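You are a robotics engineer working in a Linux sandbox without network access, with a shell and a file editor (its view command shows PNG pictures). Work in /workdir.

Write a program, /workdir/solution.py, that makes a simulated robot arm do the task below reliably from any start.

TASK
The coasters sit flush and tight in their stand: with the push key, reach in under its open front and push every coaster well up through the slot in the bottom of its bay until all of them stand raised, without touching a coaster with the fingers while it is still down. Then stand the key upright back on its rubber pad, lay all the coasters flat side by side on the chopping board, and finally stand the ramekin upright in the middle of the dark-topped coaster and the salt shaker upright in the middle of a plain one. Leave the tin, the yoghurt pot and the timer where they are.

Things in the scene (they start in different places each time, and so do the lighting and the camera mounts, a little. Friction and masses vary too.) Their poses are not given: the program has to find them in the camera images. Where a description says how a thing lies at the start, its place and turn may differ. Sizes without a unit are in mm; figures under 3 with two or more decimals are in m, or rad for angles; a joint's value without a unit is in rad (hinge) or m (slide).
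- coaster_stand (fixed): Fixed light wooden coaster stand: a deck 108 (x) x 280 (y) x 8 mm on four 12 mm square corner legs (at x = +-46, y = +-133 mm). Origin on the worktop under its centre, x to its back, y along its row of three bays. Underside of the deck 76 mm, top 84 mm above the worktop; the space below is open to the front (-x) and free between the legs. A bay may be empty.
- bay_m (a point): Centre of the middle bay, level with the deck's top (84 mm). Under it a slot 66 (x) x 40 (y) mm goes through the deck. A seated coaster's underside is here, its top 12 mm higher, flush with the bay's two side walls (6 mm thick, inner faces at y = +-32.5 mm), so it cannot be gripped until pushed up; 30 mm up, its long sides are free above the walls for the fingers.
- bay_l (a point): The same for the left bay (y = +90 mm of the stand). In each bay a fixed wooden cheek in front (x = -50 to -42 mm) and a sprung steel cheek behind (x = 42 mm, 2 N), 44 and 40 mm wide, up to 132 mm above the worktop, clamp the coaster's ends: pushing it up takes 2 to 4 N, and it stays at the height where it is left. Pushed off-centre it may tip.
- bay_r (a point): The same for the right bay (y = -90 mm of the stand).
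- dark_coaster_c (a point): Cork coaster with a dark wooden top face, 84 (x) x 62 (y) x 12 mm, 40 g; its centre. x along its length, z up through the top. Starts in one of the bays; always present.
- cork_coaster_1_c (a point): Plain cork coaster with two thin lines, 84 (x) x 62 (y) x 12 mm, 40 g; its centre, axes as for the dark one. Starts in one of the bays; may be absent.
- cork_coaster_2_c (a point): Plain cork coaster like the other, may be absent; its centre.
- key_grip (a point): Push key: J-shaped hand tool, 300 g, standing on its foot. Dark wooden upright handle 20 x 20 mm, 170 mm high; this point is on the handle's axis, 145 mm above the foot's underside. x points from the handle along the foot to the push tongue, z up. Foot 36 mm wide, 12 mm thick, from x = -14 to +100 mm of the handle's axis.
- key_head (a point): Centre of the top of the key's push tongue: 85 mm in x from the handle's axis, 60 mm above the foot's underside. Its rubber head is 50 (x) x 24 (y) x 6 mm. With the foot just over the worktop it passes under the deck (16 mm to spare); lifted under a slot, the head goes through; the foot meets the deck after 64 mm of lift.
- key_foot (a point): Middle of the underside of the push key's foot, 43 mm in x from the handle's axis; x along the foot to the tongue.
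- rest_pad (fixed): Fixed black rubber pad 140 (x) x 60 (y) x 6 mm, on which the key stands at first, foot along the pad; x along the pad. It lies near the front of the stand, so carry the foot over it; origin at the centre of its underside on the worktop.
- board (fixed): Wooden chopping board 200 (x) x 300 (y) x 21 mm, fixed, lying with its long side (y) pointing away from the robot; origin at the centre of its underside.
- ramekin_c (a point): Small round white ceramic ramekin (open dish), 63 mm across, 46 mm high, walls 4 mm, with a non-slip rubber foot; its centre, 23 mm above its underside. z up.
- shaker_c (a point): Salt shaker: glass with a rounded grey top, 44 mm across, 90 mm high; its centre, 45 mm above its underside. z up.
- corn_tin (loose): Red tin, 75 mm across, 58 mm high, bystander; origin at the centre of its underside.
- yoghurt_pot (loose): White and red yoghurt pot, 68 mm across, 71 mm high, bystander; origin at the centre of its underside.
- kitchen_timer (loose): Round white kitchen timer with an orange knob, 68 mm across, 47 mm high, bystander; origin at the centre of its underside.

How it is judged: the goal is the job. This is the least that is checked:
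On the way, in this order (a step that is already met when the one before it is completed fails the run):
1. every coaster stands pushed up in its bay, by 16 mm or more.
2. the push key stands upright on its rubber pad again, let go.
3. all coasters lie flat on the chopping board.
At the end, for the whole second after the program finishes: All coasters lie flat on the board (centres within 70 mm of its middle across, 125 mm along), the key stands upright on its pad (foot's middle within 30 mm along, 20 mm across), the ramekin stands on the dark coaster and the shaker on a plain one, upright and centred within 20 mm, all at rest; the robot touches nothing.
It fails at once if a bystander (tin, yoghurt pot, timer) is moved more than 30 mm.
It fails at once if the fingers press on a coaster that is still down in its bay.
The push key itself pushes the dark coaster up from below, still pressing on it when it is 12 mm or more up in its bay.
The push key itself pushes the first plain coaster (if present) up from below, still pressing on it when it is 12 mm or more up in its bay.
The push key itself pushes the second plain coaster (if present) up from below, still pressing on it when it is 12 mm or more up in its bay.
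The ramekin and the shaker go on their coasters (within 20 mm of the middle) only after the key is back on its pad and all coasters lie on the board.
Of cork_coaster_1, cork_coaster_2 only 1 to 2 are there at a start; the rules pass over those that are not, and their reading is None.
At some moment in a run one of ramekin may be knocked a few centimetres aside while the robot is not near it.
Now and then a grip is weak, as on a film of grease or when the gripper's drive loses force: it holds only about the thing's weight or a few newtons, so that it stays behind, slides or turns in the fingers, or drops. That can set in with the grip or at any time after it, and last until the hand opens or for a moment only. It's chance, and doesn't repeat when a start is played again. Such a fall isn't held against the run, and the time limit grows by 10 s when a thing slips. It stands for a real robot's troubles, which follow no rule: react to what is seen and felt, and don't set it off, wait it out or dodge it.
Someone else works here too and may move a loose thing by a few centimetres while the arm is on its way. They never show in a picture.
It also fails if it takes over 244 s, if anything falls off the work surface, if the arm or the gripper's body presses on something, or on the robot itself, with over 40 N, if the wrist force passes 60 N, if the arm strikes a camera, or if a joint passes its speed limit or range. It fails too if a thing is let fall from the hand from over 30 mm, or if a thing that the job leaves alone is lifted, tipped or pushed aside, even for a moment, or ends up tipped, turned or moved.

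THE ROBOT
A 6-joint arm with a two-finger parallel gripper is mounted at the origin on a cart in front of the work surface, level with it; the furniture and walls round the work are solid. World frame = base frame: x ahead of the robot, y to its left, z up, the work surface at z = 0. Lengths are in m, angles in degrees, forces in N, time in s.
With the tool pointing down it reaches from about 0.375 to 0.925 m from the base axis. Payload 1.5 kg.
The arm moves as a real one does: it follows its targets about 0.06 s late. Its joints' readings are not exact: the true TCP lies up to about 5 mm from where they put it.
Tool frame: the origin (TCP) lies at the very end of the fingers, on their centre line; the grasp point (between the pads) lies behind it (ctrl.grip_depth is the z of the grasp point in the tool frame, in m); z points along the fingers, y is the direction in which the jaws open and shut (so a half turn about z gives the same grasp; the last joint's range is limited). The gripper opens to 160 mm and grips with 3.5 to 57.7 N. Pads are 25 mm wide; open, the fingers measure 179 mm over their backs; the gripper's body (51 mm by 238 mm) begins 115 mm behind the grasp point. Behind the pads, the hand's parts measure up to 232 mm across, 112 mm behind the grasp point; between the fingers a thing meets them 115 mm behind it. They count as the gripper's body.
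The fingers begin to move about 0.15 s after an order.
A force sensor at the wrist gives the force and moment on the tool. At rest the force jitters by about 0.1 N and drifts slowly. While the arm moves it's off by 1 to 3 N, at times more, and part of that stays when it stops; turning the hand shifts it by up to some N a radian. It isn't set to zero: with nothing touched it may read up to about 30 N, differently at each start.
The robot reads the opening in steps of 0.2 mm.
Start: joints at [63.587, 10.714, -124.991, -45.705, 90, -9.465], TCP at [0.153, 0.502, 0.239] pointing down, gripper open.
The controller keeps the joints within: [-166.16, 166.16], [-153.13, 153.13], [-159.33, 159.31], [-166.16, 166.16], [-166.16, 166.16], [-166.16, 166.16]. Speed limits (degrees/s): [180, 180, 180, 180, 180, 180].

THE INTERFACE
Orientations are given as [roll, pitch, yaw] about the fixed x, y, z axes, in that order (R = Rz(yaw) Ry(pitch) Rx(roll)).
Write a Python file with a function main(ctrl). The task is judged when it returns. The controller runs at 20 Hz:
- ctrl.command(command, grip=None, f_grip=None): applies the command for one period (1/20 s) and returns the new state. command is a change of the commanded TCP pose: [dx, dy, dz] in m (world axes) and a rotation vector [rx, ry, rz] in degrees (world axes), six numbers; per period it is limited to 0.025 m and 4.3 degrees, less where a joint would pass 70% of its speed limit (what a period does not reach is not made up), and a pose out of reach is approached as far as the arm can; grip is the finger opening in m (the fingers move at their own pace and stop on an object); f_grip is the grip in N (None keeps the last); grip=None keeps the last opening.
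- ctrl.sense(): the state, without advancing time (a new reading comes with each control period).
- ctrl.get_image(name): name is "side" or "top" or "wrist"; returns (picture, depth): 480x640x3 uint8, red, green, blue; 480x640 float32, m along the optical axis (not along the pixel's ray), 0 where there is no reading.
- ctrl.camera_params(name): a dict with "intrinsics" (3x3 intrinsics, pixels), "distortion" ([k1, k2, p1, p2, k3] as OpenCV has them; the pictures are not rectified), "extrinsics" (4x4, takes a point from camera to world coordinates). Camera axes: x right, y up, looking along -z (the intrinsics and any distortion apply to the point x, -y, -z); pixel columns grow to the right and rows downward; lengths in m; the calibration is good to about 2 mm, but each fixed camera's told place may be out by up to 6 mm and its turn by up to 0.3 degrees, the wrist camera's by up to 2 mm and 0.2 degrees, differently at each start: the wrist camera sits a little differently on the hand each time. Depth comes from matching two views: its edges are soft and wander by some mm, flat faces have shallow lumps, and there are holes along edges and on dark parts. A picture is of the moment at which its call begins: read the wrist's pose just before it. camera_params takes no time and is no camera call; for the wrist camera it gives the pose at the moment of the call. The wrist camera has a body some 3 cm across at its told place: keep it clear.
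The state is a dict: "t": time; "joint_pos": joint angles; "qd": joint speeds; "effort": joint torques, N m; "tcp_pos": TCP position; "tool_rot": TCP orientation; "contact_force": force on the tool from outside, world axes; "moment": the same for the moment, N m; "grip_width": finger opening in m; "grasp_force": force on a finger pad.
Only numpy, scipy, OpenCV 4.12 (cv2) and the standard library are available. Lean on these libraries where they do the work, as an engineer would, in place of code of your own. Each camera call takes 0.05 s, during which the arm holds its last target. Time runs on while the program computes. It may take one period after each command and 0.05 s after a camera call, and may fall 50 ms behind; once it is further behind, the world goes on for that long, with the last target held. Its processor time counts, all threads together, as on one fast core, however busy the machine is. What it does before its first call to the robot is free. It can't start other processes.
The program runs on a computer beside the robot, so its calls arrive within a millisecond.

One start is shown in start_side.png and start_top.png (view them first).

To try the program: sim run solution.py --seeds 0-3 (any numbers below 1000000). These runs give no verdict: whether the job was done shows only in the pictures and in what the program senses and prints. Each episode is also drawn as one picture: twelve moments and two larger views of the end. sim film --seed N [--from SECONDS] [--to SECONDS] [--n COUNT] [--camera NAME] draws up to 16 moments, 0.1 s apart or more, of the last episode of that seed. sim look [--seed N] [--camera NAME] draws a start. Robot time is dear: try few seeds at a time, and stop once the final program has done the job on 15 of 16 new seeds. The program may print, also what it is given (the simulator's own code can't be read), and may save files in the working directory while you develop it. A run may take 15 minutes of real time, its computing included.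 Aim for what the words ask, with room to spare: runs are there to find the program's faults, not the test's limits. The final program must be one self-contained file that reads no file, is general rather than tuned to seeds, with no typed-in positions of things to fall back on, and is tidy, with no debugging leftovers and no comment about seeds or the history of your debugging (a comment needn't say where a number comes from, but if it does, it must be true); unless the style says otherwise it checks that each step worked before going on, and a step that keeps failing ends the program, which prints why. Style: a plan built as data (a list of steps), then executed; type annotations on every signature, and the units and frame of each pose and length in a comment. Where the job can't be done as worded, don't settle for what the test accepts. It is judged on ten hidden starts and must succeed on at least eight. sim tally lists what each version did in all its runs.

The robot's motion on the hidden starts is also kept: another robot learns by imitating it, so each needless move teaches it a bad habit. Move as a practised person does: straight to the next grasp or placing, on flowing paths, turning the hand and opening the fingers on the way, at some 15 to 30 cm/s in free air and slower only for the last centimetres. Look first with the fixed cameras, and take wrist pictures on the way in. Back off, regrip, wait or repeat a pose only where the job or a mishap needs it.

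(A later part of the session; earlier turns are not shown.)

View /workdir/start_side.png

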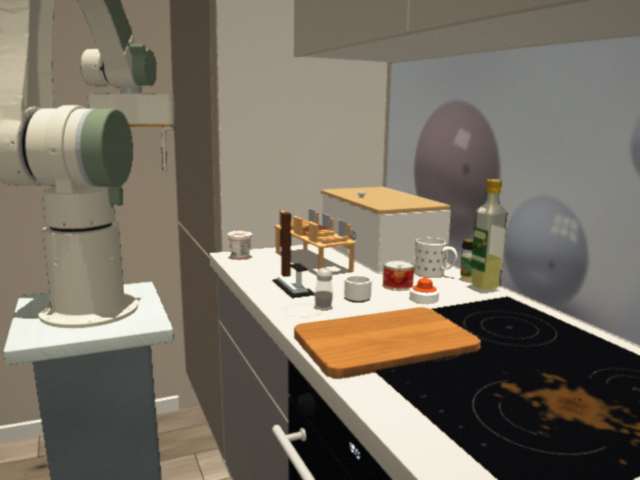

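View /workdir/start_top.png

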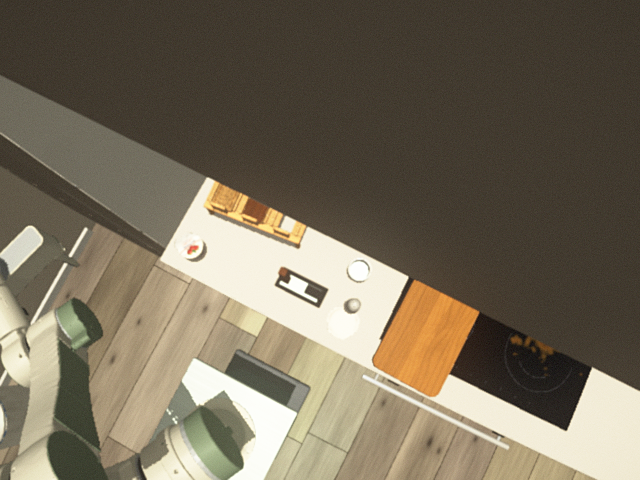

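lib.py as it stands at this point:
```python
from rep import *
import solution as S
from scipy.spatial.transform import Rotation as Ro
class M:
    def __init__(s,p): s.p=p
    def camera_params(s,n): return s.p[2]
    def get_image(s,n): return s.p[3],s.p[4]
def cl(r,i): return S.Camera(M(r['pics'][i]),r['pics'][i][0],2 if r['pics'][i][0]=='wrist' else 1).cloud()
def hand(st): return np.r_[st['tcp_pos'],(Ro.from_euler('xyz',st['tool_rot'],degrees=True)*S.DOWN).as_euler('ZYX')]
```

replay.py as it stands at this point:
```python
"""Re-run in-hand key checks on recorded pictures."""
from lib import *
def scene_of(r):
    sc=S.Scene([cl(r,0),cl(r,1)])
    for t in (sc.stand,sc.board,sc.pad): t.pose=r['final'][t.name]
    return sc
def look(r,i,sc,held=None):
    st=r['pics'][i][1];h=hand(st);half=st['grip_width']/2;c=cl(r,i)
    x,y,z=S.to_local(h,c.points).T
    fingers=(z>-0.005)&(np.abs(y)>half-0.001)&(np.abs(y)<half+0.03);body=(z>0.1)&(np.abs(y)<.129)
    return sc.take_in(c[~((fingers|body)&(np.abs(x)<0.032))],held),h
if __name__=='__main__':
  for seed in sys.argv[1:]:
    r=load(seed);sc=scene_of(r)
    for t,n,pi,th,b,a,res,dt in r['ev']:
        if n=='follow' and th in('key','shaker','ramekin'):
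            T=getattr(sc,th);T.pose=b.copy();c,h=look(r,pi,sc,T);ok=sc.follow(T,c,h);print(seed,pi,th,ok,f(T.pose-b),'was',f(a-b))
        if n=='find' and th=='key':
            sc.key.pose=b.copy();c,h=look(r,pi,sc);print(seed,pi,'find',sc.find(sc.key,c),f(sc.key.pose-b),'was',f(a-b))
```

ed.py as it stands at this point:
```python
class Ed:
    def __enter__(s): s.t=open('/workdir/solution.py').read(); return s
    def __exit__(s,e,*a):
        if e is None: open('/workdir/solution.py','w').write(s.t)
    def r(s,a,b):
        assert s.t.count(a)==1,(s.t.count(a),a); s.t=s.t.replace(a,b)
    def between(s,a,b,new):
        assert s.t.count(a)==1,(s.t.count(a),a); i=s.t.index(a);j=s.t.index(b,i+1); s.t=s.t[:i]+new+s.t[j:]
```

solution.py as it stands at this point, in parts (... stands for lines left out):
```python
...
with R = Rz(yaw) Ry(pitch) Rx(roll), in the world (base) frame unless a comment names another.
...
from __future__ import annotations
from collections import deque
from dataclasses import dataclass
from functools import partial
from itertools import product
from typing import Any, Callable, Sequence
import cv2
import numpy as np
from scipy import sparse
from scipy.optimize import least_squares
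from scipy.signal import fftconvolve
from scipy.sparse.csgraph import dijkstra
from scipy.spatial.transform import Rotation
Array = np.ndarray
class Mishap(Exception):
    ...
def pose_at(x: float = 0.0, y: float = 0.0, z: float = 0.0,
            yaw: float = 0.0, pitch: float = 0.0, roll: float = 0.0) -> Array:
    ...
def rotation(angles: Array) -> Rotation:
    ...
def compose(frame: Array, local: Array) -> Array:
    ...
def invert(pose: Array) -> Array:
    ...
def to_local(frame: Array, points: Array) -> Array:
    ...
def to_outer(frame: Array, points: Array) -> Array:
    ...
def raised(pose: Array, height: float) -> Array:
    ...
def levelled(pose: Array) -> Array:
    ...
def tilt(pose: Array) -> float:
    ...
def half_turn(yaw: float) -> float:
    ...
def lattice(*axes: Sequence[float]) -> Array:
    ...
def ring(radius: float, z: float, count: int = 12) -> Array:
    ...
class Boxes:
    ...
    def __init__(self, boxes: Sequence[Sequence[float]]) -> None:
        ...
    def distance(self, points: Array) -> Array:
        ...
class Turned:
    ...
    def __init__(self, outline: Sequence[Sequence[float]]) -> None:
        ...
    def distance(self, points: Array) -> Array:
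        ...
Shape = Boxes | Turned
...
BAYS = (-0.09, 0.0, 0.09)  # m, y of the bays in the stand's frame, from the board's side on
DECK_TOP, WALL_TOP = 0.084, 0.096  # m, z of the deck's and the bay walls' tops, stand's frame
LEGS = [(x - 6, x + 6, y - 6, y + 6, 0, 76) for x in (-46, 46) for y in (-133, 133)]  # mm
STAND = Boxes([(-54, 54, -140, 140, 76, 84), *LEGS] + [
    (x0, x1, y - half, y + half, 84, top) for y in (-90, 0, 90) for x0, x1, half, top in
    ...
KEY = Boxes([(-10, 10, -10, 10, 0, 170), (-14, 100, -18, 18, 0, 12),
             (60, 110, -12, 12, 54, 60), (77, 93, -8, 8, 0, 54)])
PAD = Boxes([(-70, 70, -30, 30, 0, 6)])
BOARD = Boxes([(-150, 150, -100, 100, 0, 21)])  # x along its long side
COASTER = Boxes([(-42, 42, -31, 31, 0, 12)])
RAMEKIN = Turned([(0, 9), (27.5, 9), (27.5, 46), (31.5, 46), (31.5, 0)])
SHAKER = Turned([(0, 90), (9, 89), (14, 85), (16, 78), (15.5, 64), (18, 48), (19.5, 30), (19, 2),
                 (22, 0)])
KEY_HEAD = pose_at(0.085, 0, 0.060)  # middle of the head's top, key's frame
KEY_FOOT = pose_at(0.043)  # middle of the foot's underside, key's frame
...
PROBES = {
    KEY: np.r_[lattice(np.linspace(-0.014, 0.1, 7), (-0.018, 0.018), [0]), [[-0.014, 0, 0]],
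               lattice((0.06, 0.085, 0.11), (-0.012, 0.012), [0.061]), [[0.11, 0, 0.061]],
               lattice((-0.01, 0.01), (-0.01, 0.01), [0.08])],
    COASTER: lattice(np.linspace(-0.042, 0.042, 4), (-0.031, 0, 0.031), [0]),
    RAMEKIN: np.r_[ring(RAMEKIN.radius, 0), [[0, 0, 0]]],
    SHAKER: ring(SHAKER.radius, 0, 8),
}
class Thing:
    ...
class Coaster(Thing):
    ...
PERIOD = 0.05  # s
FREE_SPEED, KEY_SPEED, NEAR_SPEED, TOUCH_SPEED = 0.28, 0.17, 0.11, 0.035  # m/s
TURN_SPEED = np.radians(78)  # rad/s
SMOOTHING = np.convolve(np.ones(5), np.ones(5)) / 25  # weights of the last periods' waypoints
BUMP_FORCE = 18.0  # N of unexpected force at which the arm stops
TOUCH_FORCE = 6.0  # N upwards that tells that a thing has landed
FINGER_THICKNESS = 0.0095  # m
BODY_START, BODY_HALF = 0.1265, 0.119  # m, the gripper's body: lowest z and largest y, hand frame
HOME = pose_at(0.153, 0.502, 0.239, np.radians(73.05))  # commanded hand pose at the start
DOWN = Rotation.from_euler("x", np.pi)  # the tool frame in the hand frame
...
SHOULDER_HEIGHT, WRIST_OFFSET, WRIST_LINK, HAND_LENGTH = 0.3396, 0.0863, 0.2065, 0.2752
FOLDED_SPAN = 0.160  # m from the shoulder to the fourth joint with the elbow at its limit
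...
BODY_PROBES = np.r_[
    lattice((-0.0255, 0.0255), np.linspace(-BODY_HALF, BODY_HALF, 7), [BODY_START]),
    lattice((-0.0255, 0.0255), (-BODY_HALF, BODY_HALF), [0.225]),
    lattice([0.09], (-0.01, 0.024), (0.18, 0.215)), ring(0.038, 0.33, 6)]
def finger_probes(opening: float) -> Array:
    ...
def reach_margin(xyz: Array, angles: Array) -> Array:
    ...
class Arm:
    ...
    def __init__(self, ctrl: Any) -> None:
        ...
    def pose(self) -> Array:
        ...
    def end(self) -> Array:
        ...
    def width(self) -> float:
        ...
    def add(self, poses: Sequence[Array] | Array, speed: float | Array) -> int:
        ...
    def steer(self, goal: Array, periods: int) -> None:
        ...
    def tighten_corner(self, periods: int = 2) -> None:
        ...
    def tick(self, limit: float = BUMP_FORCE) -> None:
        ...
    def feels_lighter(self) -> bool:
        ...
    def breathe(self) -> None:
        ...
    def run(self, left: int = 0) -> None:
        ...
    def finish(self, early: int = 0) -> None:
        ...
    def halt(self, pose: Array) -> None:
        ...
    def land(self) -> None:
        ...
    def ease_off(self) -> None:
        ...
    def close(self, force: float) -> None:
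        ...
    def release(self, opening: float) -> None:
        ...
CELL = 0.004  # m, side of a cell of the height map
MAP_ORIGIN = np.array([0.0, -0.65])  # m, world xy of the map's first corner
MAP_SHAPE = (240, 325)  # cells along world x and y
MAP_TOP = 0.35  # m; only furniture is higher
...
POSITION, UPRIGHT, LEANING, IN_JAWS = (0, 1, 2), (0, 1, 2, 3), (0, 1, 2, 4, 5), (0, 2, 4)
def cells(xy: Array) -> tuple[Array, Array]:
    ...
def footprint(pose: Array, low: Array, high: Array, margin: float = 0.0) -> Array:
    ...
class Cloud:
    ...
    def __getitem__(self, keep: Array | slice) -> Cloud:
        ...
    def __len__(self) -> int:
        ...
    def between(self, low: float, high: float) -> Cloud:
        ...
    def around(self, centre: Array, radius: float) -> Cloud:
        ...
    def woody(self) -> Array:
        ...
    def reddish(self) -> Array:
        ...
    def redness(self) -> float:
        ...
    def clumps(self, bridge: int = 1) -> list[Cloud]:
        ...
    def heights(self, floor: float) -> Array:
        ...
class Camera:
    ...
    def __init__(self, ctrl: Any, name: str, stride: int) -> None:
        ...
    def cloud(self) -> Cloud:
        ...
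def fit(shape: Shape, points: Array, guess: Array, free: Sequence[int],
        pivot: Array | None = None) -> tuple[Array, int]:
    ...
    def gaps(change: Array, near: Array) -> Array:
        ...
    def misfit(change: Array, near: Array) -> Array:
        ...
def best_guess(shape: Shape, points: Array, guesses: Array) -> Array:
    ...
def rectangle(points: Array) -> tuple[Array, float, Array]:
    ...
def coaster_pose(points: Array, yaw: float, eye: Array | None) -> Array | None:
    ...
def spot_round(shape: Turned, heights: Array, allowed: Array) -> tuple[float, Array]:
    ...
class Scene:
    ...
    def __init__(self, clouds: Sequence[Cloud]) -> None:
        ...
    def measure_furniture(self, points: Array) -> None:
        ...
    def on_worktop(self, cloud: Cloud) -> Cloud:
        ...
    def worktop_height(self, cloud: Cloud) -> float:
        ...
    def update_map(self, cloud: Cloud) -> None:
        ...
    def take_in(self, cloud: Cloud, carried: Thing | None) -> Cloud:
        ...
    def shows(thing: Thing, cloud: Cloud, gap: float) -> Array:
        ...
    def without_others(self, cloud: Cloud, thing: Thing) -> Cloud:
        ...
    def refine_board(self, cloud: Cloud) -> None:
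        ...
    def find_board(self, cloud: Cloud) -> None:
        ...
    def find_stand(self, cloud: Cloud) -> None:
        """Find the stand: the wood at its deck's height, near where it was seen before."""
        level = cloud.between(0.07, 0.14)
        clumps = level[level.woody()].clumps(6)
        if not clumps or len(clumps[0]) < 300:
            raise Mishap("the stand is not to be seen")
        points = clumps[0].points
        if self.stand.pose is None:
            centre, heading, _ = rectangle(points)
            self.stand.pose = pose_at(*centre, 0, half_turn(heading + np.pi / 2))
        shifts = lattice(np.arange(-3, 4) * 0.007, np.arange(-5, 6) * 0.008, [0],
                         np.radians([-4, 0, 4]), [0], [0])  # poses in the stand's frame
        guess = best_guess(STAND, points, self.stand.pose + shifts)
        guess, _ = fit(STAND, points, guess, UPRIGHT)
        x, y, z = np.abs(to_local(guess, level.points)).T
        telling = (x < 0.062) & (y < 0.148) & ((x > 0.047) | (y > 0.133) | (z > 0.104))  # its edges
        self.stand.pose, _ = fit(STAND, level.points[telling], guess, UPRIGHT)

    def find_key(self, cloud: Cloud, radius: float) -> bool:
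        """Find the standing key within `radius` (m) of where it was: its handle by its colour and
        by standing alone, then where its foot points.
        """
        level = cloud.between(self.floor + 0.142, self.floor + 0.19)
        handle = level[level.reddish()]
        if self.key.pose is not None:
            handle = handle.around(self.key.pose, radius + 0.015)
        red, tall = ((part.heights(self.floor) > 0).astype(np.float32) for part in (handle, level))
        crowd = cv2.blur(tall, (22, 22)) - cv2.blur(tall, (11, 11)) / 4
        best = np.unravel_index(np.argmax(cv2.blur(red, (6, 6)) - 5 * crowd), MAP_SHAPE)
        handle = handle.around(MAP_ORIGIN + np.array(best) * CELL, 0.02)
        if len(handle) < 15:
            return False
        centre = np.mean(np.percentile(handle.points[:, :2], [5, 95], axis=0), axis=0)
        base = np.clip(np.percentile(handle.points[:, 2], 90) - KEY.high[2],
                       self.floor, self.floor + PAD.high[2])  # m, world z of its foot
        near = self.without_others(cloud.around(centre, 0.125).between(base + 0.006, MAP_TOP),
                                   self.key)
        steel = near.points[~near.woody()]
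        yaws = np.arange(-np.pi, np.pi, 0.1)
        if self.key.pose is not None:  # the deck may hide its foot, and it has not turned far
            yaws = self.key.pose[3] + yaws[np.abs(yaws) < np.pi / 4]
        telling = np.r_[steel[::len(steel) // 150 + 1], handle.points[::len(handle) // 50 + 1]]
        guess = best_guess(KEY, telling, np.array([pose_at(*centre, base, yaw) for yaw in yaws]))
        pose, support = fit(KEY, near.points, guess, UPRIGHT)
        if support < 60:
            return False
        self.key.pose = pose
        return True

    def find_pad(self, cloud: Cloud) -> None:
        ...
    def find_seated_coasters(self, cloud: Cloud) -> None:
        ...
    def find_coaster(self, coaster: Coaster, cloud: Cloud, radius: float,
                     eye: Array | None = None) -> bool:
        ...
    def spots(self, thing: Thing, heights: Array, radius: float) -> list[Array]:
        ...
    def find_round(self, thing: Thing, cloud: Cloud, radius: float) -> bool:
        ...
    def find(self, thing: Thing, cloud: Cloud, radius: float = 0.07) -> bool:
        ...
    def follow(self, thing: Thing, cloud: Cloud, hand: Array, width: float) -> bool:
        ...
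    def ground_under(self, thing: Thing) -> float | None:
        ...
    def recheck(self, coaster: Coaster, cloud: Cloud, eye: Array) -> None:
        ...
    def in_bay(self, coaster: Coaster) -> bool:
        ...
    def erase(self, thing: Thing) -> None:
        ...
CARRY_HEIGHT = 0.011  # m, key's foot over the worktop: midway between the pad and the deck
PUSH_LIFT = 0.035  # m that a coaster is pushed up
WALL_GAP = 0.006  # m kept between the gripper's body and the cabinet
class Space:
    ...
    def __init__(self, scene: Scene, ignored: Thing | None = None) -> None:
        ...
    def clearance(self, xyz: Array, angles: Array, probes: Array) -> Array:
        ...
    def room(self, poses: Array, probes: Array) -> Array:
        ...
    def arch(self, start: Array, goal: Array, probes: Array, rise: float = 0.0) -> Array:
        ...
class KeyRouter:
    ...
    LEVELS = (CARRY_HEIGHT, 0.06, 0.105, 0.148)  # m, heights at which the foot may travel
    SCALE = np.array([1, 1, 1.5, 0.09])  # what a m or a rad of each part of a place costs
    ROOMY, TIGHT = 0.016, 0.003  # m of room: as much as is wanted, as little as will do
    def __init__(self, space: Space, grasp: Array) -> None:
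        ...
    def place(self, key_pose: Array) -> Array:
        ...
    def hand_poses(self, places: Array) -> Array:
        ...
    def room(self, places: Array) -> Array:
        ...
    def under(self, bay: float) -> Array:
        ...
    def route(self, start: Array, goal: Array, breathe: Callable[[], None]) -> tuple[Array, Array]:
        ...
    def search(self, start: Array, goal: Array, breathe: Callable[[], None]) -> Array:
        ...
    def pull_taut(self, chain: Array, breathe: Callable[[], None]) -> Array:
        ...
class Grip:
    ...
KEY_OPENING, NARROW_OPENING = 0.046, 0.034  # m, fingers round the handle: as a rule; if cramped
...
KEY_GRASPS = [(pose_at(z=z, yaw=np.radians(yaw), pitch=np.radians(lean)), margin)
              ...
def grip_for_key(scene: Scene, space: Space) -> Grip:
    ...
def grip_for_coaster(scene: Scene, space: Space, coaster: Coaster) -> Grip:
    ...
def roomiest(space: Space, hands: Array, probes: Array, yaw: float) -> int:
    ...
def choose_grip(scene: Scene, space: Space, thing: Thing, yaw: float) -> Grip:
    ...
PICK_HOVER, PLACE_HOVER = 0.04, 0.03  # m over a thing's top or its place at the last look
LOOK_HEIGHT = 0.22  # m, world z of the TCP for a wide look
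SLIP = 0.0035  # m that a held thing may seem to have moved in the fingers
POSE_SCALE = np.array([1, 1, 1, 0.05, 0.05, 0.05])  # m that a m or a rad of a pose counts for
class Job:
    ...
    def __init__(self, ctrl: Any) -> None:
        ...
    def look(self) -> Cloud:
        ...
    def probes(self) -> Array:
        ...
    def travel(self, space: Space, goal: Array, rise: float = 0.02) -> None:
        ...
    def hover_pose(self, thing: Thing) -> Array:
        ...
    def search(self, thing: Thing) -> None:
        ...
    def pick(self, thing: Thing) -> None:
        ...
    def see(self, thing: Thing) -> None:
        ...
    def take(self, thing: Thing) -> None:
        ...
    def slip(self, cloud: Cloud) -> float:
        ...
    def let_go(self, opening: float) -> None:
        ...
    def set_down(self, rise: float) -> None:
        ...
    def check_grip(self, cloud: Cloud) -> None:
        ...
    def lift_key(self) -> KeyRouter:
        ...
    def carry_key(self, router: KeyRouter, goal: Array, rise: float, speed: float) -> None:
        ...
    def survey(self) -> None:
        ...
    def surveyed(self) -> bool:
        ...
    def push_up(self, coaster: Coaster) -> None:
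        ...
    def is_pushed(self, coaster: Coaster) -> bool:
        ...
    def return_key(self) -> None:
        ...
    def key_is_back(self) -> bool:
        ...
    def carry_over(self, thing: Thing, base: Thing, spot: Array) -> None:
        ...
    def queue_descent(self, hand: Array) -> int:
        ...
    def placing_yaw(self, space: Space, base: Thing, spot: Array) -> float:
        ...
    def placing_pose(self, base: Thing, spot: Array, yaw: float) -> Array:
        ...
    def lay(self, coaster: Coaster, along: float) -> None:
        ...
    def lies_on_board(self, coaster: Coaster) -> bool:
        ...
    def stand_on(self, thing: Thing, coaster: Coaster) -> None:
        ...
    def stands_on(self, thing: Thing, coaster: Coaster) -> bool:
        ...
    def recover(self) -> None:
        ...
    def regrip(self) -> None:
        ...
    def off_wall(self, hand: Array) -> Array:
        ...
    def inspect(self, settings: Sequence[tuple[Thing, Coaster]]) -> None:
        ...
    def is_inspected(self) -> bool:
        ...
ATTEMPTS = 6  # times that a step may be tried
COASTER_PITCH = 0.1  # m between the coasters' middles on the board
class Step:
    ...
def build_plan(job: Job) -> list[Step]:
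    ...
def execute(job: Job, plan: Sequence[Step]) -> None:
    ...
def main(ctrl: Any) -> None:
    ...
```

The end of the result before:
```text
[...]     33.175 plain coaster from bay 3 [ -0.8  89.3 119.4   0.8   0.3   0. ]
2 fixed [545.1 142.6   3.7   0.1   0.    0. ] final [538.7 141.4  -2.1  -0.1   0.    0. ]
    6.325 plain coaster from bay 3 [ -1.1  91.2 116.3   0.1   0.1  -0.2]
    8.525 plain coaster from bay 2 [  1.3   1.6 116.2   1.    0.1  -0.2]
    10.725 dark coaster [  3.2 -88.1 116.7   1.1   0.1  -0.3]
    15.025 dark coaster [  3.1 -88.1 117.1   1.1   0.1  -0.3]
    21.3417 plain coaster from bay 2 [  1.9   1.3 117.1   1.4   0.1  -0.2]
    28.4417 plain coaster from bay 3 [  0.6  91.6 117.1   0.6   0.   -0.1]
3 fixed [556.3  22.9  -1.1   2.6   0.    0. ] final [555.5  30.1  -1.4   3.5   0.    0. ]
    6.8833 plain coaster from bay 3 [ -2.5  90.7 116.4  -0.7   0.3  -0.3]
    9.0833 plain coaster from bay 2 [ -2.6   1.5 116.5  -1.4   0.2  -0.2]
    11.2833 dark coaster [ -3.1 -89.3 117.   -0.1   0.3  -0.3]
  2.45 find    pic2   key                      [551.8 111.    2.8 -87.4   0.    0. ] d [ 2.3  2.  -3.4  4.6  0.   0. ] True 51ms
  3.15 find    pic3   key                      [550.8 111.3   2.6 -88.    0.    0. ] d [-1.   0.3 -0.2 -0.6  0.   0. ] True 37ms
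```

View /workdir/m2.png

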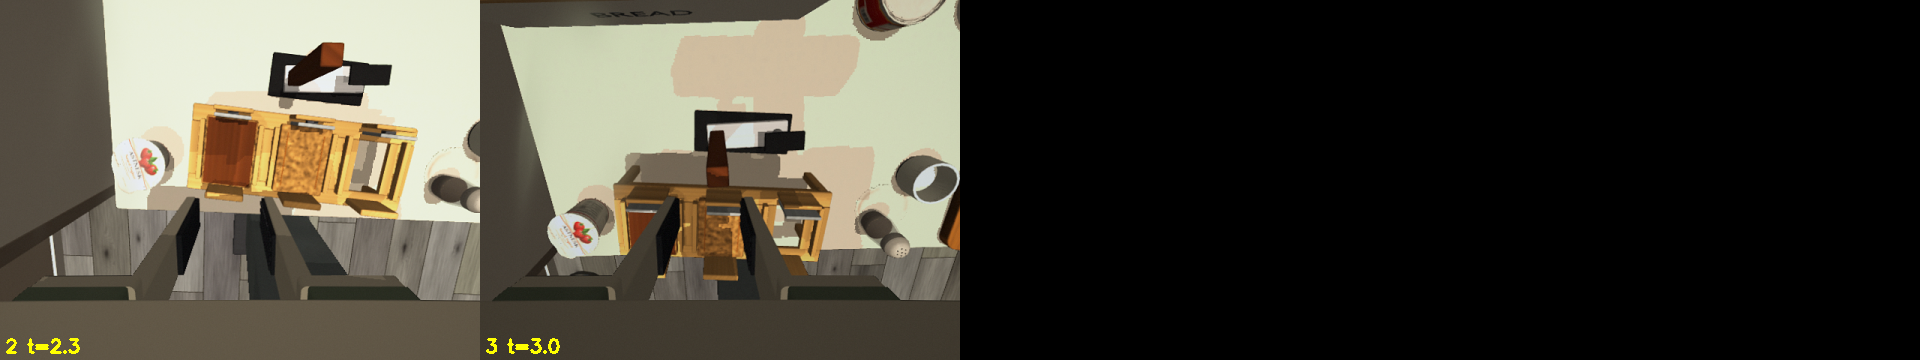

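```bash
cd /workdir && cat > t2.py <<'E'
from lib import *
from replay import look
import sys
rows=[]
for seed in sys.argv[1:]:
    r=load(seed)
    sc=S.Scene([cl(r,0),cl(r,1)])
    c,h=look(r,2,sc); c=c[~sc.shows(sc.key,c,0.015)]
    st=r['final']['stand']
    lv=c.between(0.07,0.14); P=S.to_local(st,lv.points); k=(abs(P[:,0])<.075)&(abs(P[:,1])<.16); P=P[k];w=lv.woody()[k]
    out=[]
    for dx in np.arange(-14,15,2):
        d=np.abs(S.STAND.distance(P-[dx/1000,0,0])); out.append(np.minimum(d,0.004).mean()*1000)
    print(seed,np.round(np.array(out)*10,1), 'eye',S.to_local(st,r['pics'][2][2]['extrinsics'][:3,3])*1000)
    im=np.full((300,640,3),255,np.uint8)
    for b in np.c_[S.STAND.centres-S.STAND.halves,S.STAND.centres+S.STAND.halves]:
        cv2.rectangle(im,(int(320+b[0]*4000),int(570-b[2]*4000)),(int(320+b[3]*4000),int(570-b[5]*4000)),(0,200,0))
    for p,ww in zip(P,w): im[np.clip(int(570-p[2]*4000),0,299),int(320+p[0]*4000)]=(0,0,255) if ww else (255,0,0)
    cv2.putText(im,seed,(5,20),0,.7,(0,0,0),2);rows.append(im)
while len(rows)%3: rows.append(rows[0]*0)
cv2.imwrite('m.png',np.vstack([np.hstack(rows[i:i+3]) for i in range(0,len(rows),3)]))
E
python3 t2.py 36 4 5 6 0 1 39 2 3
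```

View /workdir/m.png

```text
36 [14.1 13.2 11.8 10.3  9.7 10.8 11.5 11.2 11.8 13.7 15.3 16.2 17.  17.6 18.2] eye [ 38.8  82.9 431. ]
4 [11.  10.9 10.2  9.3  9.1  9.   8.4  7.9  8.5 10.  11.5 12.7 13.6 14.5 15.4] eye [-107.3   -4.   431.9]
5 [15.4 13.9 12.6 12.2 10.6  9.   8.6  8.1  8.8 10.  11.2 12.1 13.  13.8 14.6] eye [-48.5 -98.5 431.3]
6 [13.5 12.5 11.5 11.1  9.9  9.4  9.4  9.   9.5 10.6 11.8 12.9 13.7 14.4 14.9] eye [-91.8 108.4 429.7]
0 [14.4 13.7 13.2 12.5 11.1  9.7  9.1  9.   9.4 10.4 11.  11.9 13.3 14.4 15.1] eye [   5.5 -104.   427.3]
1 [14.8 14.3 13.7 13.  12.2 11.1  9.4  8.4  9.2 10.4 10.5 10.8 12.4 14.2 15.2] eye [ 62.7 102.1 429.4]
39 [13.9 13.1 12.4 11.6 10.1  8.7  8.2  8.1  8.6  9.8 10.7 11.6 12.9 13.9 14.7] eye [  -8.  -104.   430.5]
2 [13.3 12.6 11.6 10.6  9.8  9.   8.3  8.1  8.   8.3  9.2 10.2 11.2 12.  12.6] eye [-79.   79.8 430.5]
3 [12.2 11.3 10.5  9.7  8.9  8.6  8.5  8.4  8.7  9.5 10.4 11.4 12.1 12.6 13.1] eye [-77.5  61.6 430.2]
```

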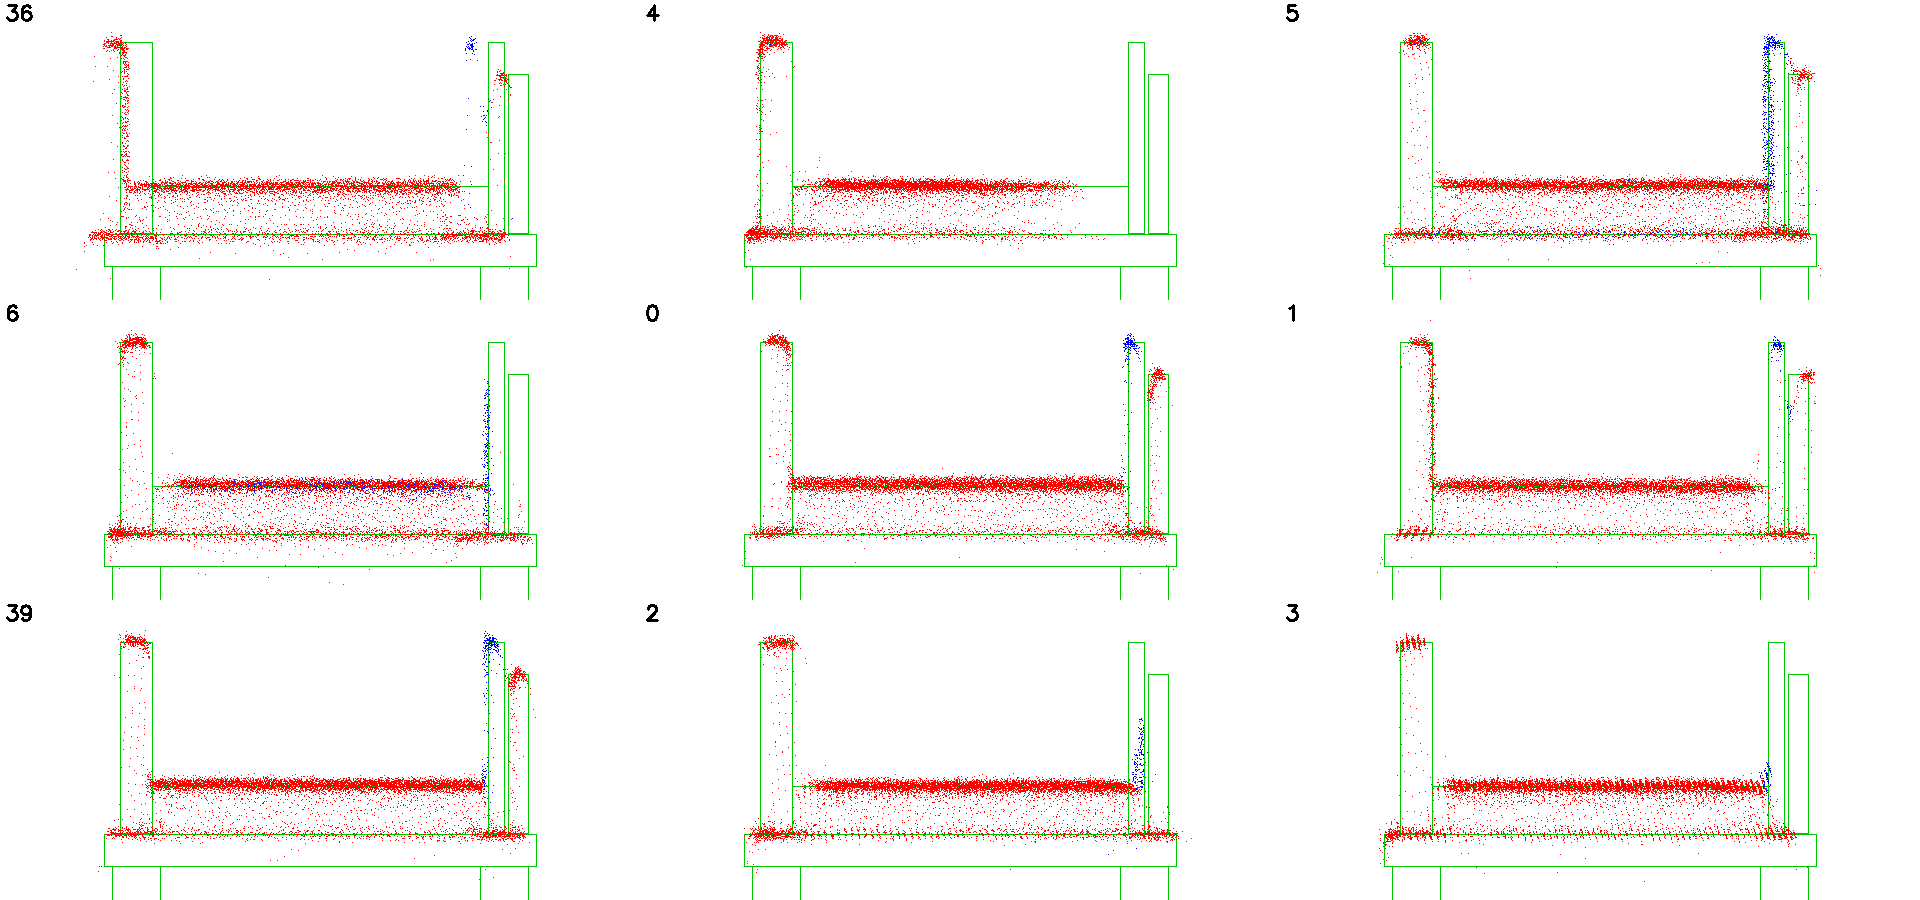

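```bash
cd /workdir && python3 rep.py 4 0 46 | grep -v find_coaster | cut -c1-170
```

View /workdir/m.png

```text
  2.33 find    pic2   key                      [414.4 105.    2.5 -84.7   0.    0. ] d [-3.1  2.3 -2.5  1.8  0.   0. ] True 23ms
  2.88 find    pic3   key                      [414.1 105.1   3.1 -85.1   0.    0. ] d [-0.3  0.1  0.7 -0.3  0.   0. ] True 31ms
  4.98 follow  pic4   key                      [441.9 163.8   8.5 -57.2  -0.   -0. ] d [-0.5 -0.3  0.9  0.  -0.  -0. ] True 21ms
  4.98 slip    pic4   None                     None d None 1.1 22ms
  5.78 follow  pic5   key                      [493.8 269.8   7.4  -7.2   0.1  -0.2] d [-0.1 -0.8  0.9  0.  -0.  -0.1] True 24ms
  5.78 slip    pic5   None                     None d None 1.3 24ms
  6.58 find    pic6   plain coaster from bay 3 [581.6 271.6 115.   -4.2   0.2  -0.2] d [-1.9  1.5 34.4 -0.   0.2 -0.2] True 11ms
  6.58 follow  pic6   key                      [499.1 276.5  55.4  -4.2  -0.1   0.1] d [-0.  -0.4  1.  -0.   0.   0. ] True 17ms
  6.58 slip    pic6   None                     None d None 1.1 17ms
  8.03 follow  pic7   key                      [492.8 191.4   8.3  -4.3   0.   -0.1] d [-0.  -0.6  0.9  0.  -0.  -0. ] True 17ms
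  8.03 slip    pic7   None                     None d None 1.1 18ms
  8.83 find    pic8   plain coaster from bay 2 [574.1 181.5 115.1  -4.9   0.1  -0.1] d [-2.8  1.2 34.4 -0.7  0.1 -0.1] True 21ms
  8.83 follow  pic8   key                      [492.6 186.1  55.3  -4.1  -0.1  -0.2] d [-0.1 -1.1  0.9  0.  -0.  -0.3] True 31ms
  8.83 slip    pic8   None                     None d None 1.5 32ms
 10.28 follow  pic9   key                      [486.4 101.2   8.6  -4.4  -0.   -0.2] d [-0.1 -0.9  1.   0.  -0.  -0.2] True 22ms
 10.28 slip    pic9   None                     None d None 1.4 23ms
 11.08 find    pic10  dark coaster             [567.7  92.2 115.6  -3.9   0.1  -0.3] d [-2.7  1.6 34.9  0.2  0.1 -0.3] True 18ms
 11.08 follow  pic10  key                      [485.7  96.5  55.3  -4.2  -0.1  -0.1] d [-0.1 -0.7  0.9  0.  -0.  -0.1] True 23ms
 11.08 slip    pic10  None                     None d None 1.2 24ms
 13.48 follow  pic11  key                      [421.3 116.    8.2 -84.2  -0.   -0.3] d [-1.  -0.1  1.   0.  -0.  -0.2] True 25ms
 13.48 slip    pic11  None                     None d None 1.4 26ms
 14.38 find    pic12  key                      [419.3 109.9   3.7 -84.6   0.    0. ] d [-0.5 -0.7  0.7 -0.2 -0.   0. ] True 59ms
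 15.83 find    pic13  dark coaster             [569.9  90.7 116.4  -4.5   0.3  -0. ] d [ 2.2 -1.5  0.8 -0.6  0.2  0.2] True 35ms
 17.03 follow  pic14  dark coaster             [570.2  91.7 126.4  -4.5  -0.2  -0.6] d [ 0.4  1.  -0.1  0.  -0.5 -0.6] True 19ms
 17.03 slip    pic14  None                     None d None 1.3 20ms
 19.03 follow  pic15  dark coaster             [ 500.8 -334.8   63.8   -2.3   -0.1   -0.7] d [ 0.5  0.2 -0.1  0.3 -0.  -0.7] True 19ms
 19.03 slip    pic15  None                     None d None 0.9 20ms
 19.88 find    pic16  dark coaster             [ 502.  -344.8   18.9   -1.6    0.1    0.3] d [ 1.9 -0.1 -0.   0.9  0.   0.2] True 25ms
 22.38 find    pic17  plain coaster from bay 2 [577.8 180.2 116.1  -4.7   0.1  -0.1] d [ 3.7 -1.4  1.   0.2 -0.   0. ] True 27ms
 23.58 follow  pic18  plain coaster from bay 2 [576.7 180.5 126.5  -4.1  -0.3  -0.7] d [-1.   0.7 -0.1  0.6 -0.4 -0.6] True 18ms
 23.58 slip    pic18  None                     None d None 1.7 19ms
 25.88 follow  pic19  plain coaster from bay 2 [ 599.7 -335.3   60.5   -2.1    0.1   -0.6] d [-0.3  0.8 -0.1  0.5  0.1 -0.5] True 19ms
 25.88 slip    pic19  None                     None d None 1.4 20ms
 26.83 find    pic20  plain coaster from bay 2 [ 601.6 -348.6   18.1   -2.4    0.1    0.3] d [-0.5  0.4 -0.5  0.1  0.2  0.4] True 30ms
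 29.68 find    pic21  plain coaster from bay 3 [585.  269.7 116.3  -5.    0.1  -0. ] d [ 3.4 -1.9  1.2 -0.7 -0.1  0.2] True 22ms
 30.98 follow  pic22  plain coaster from bay 3 [583.5 264.9 125.2  -4.2  -0.4   1. ] d [-1.   0.2 -0.4  0.8 -0.6  1.4] True 19ms
 30.98 slip    pic22  None                     None d None 1.8 21ms
 33.68 follow  pic23  plain coaster from bay 3 [ 404.4 -332.3   67.2   -2.1   -0.1   -3.1] d [-1.3  0.8 -0.3  0.5  0.1  1.5] True 15ms
 33.68 slip    pic23  None                     None d None 2.1 17ms
 34.63 find    pic24  plain coaster from bay 3 [ 401.8 -337.9   18.8   -2.3   -0.     0.3] d [-0.6  1.2 -2.6  0.2 -0.   4.8] True 25ms
 36.23 find    pic25  shaker                   [454.2 -67.7  -3.3   0.    0.    0. ] d [ 0.2  0.3 -1.5  0.   0.   0. ] True 44ms
 37.78 follow  pic26  shaker                   [454.3 -69.5  10.4   0.2  -0.8   0. ] d [ 1.3 -0.1  1.1 -0.  -1.  -0. ] True 37ms
 37.78 slip    pic26  None                     None d None 2.0 38ms
 39.18 follow  pic27  shaker                   [ 589.4 -337.2   68.4    0.1   -0.9    0.1] d [ 1.4 -0.1  1.1 -0.  -1.  -0. ] True 42ms
 39.18 slip    pic27  None                     None d None 2.0 44ms
 40.18 find    pic28  shaker                   [ 601.9 -349.1   29.2    0.     0.     0. ] d [ 0.8 -1.3 -0.4 -0.1 -0.1 -0. ] True 68ms
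 41.78 find    pic29  ramekin                  [ 567.1 -160.2   -2.5    0.     0.     0. ] d [ 1.1 -0.2 -0.3  0.   0.   0. ] True 44ms
 43.13 follow  pic30  ramekin                  [ 565.5 -160.6    9.6    0.2   -0.7    0.2] d [ 0.6 -0.   0.2 -0.  -1.  -0. ] True 35ms
 43.13 slip    pic30  None                     None d None 1.0 37ms
 44.08 follow  pic31  ramekin                  [ 507.5 -332.4   71.2   -0.    -1.    -0.2] d [ 0.7 -0.   0.4  0.  -0.9 -0. ] True 34ms
 44.08 slip    pic31  None                     None d None 1.1 36ms
 45.08 find    pic32  ramekin                  [ 498.1 -343.9   30.5    0.     0.     0. ] d [-3.7  0.1 -0.4 -0.1 -0.  -0. ] True 45ms
 45.88 find    pic33  shaker                   [ 601.4 -349.1   29.4    0.     0.     0. ] d [-0.5 -0.   0.2  0.   0.   0. ] True 61ms
 45.88 find    pic33  ramekin                  [ 498.2 -343.5   30.2    0.     0.     0. ] d [ 0.   0.5 -0.3  0.   0.   0. ] True 39ms
```

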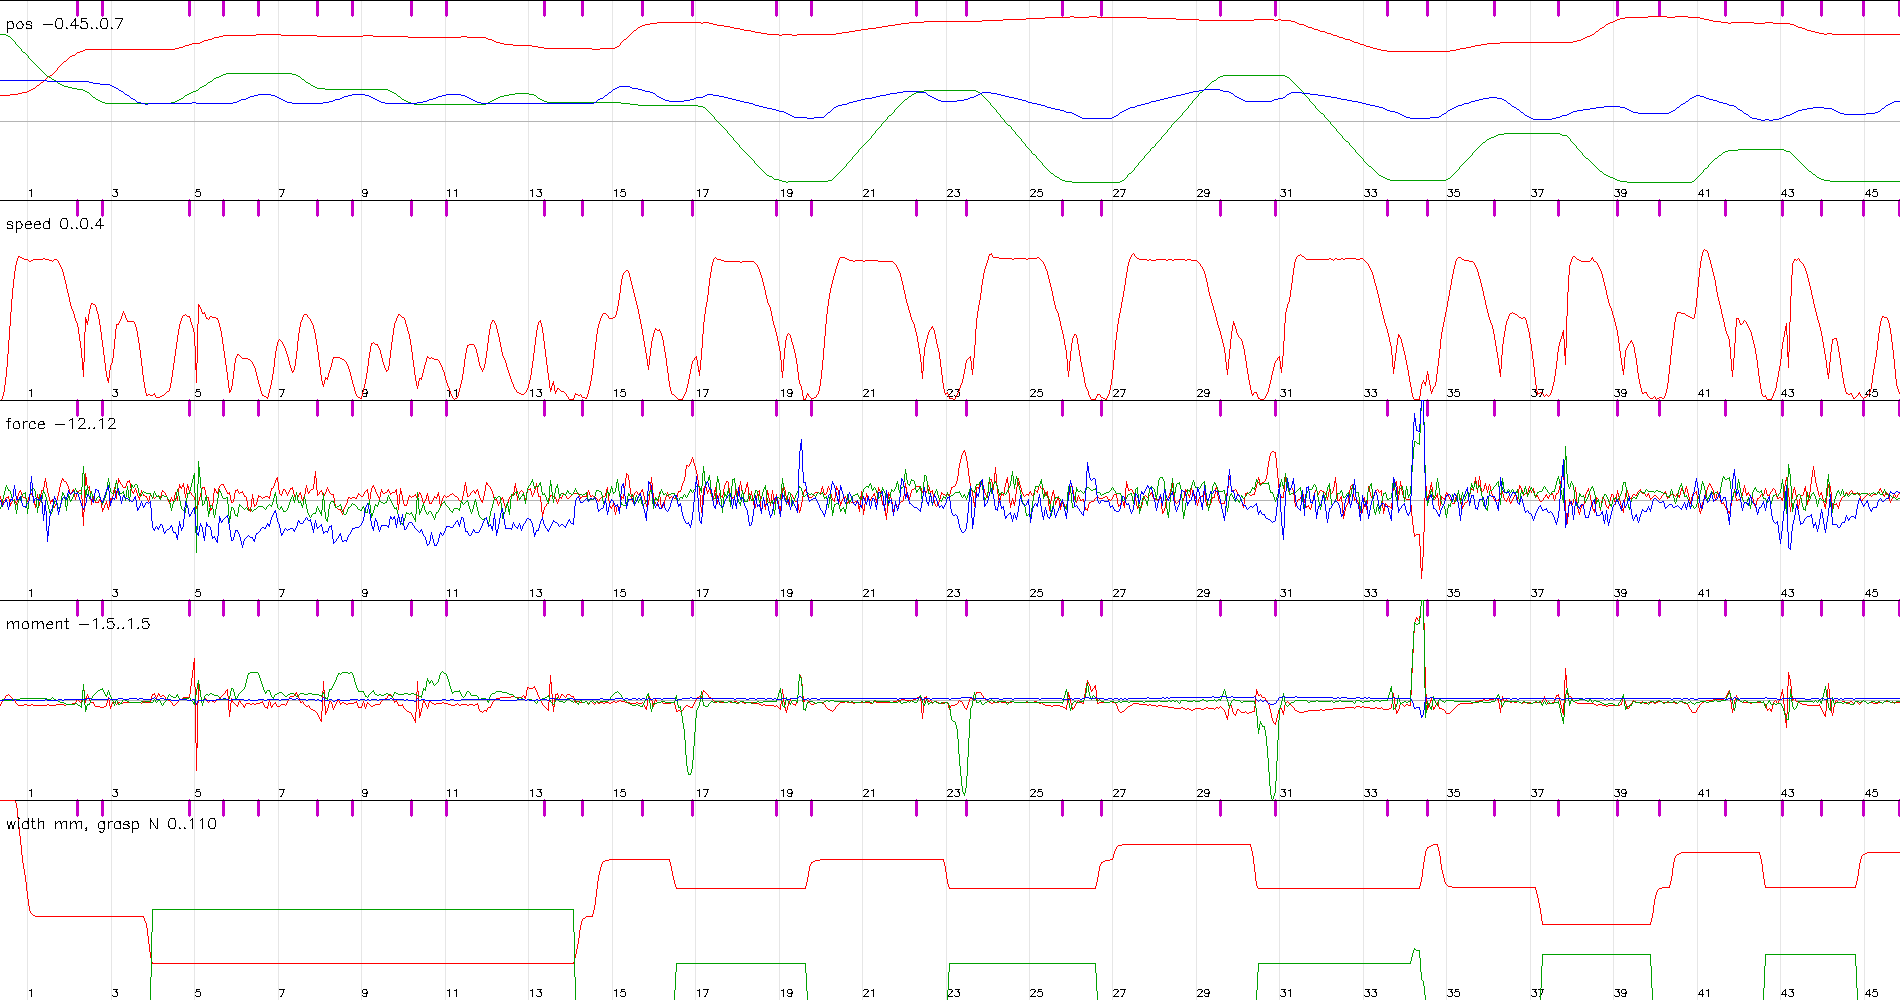

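```bash
cd /workdir && cat > t3.py <<'E'
from lib import *
r=load(sys.argv[1]);t0,t1=map(float,sys.argv[2:4])
b=None
for c,g,ff,st in r['cmd']:
    if t0<=st['t']<=t1:
        if b is None: b=st['contact_force']
        print('%.2f'%st['t'],f(hand(st)),'cmd',c[:3]*1000,'F',st['contact_force']-b,'w %.1f g %.0f'%(st['grip_width']*1000,st['grasp_force']),None if g is None else round(g*1000))
E
python3 t3.py 4 33.8 34.7
python3 - <<'E'
import sys;sys.path.insert(0,'/workdir')
from ed import Ed
with Ed() as e:
    e.between("        guess, _ = fit(STAND, points, guess, UPRIGHT)\n","    def find_key",'''        guess, _ = fit(STAND, points, guess, UPRIGHT)
        x, y, z = np.abs(to_local(guess, level.points)).T
        edges = level.points[(x < 0.064) & (y < 0.148) & ((x > 0.036) | (y > 0.133) | (z > 0.104))]
        # A cheek's inner face also fits its outer one, so start from either side too.
        fits = [fit(STAND, edges, compose(guess, pose_at(shift)), UPRIGHT) for shift in (-0.005, 0.005)]
        self.stand.pose = min((pose for pose, _ in fits), key=lambda pose: np.minimum(
            np.abs(STAND.distance(to_local(pose, edges))), 0.004).mean())

''')
E
cat > t4.py <<'E'
from lib import *
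from replay import look
import time
rng=np.random.default_rng(0)
for seed in sys.argv[1:]:
    r=load(seed)
    sc=S.Scene([cl(r,0),cl(r,1)]);p0=sc.stand.pose.copy()
    c,h=look(r,2,sc); c=c[~sc.shows(sc.key,c,0.015)]
    st=r['final']['stand'];o=[]
    for k in range(14):
        sc.stand.pose=p0+(k>0)*np.r_[rng.normal(0,.005,2),rng.normal(0,.002),rng.normal(0,.015),0,0]
        t=time.process_time();sc.find_stand(c);t=time.process_time()-t
        o.append(f(S.compose(S.invert(st),sc.stand.pose))[:4])
    o=np.array(o);print(seed,o[0],o.min(0),o.max(0),'%.0f ms'%(t*1000))
E
OMP_NUM_THREADS=1 python3 t4.py 36 4 5 6 0 1 39 2 3
```

```text
33.83 [ 404.  -340.2   46.    -2.5   -0.2    1.4] cmd [-0.1 -0.2 -5.3] F [0. 0. 0.] w 61.6 g 20 0
33.88 [ 403.9 -339.4   39.8   -2.4   -0.1    1.5] cmd [-0.   0.1 -4.9] F [2.1 0.5 0.4] w 61.6 g 20 0
33.93 [ 403.5 -339.2   34.3   -2.4   -0.1    1.5] cmd [ 0.   0.2 -4.3] F [0.6 0.7 0.8] w 61.6 g 20 0
33.98 [ 403.1 -338.9   29.5   -2.4   -0.     1.6] cmd [ 0.   0.2 -3.4] F [ 0.2 -1.1  1. ] w 61.6 g 20 0
34.03 [ 403.  -338.5   25.7   -2.4   -0.     1.6] cmd [ 0.   0.2 -2.5] F [ 0.   0.6 -0. ] w 61.6 g 20 0
34.08 [ 402.8 -338.4   23.    -2.4   -0.     1.6] cmd [ 0.   0.1 -1.7] F [-0.  -0.6 -0.4] w 61.6 g 20 0
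34.13 [ 402.8 -338.4   21.4   -2.4   -0.     1.6] cmd [ 0.   0.1 -1. ] F [-0.1 -0.2  0. ] w 61.6 g 20 0
34.18 [ 402.8 -338.5   21.    -2.5   -0.1    1.5] cmd [ 0.   0.  -0.5] F [-2.6  3.3  7.5] w 61.6 g 25 0
34.23 [ 402.9 -338.5   21.    -2.5   -0.1    1.5] cmd [-0.1  0.2  0. ] F [-4.4  6.1 11.8] w 61.6 g 29 85
34.28 [ 402.9 -338.5   21.    -2.6   -0.1    1.5] cmd [0. 0. 0.] F [-4.2  5.9  9.8] w 61.6 g 27 85
34.33 [ 402.9 -338.5   21.    -2.5   -0.1    1.5] cmd [0. 0. 0.] F [-4.3  5.7  9.7] w 61.6 g 27 85
34.38 [ 403.4 -337.1   21.    -2.6   -0.2    1.7] cmd [0. 0. 0.] F [-9.5 16.6 25. ] w 65.9 g 11 85
34.43 [ 404.5 -335.5   21.2   -2.5   -0.4    1.8] cmd [0. 0. 0.] F [-6.  17.  20.9] w 73.9 g 10 85
34.48 [ 404.6 -336.9   21.4   -2.4   -0.3    1.6] cmd [0. 0. 0.] F [2.2 0.7 1.7] w 81.2 g 0 85
34.53 [ 403.2 -339.4   21.4   -2.5   -0.1    1.4] cmd [0.  0.  0.3] F [-0.2 -1.6  1.4] w 83.9 g 0 85
34.63 [ 404.2 -338.5   21.6   -2.4   -0.2    1.4] cmd [0. 0. 1.] F [2.  0.4 2.2] w 85.0 g 0 85
34.68 [ 402.9 -338.9   21.6   -2.5   -0.1    1.5] cmd [0.  0.  1.9] F [-0.1 -0.9  0.5] w 85.3 g 0 62
36 [-6.3 -2.1 -0.4 -0.2] [-6.7 -2.6 -0.5 -0.5] [-6.3 -1.9  8.3 -0.1] 269 ms
4 [1.6 1.8 8.1 0. ] [ 0.1 -2.1 -0.  -0.6] [1.8 2.4 8.1 0.1] 192 ms
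5 [-0.9 -0.1  0.2  0.8] [-1.1 -0.5  0.  -0.3] [0.4 0.2 0.2 0.8] 318 ms
6 [ 0.1 -0.4 -0.1 -0.2] [ 0.1 -0.4 -0.1 -0.4] [ 0.3 -0.   0.1 -0.2] 242 ms
0 [-0.3  0.   0.2  0. ] [-0.7 -0.3  0.1 -0.1] [-0.   0.2  0.2  0.2] 548 ms
1 [ 0.1  0.2  0.  -0. ] [ 0.  -0.3 -0.  -0. ] [0.1 0.4 0.1 0.1] 360 ms
39 [-0.2  0.4  0.1  0.2] [-0.8  0.   0.  -0.2] [-0.2  0.4  0.1  0.2] 356 ms
2 [ 1.6  0.5 -0.1  1.1] [-3.9  0.4 -0.1  1. ] [1.7 1.7 8.5 1.8] 389 ms
3 [-0.   0.7 -0.1  0.1] [-0.7 -0.3 -0.2 -0.2] [ 0.   0.7 -0.   0.2] 324 ms
```

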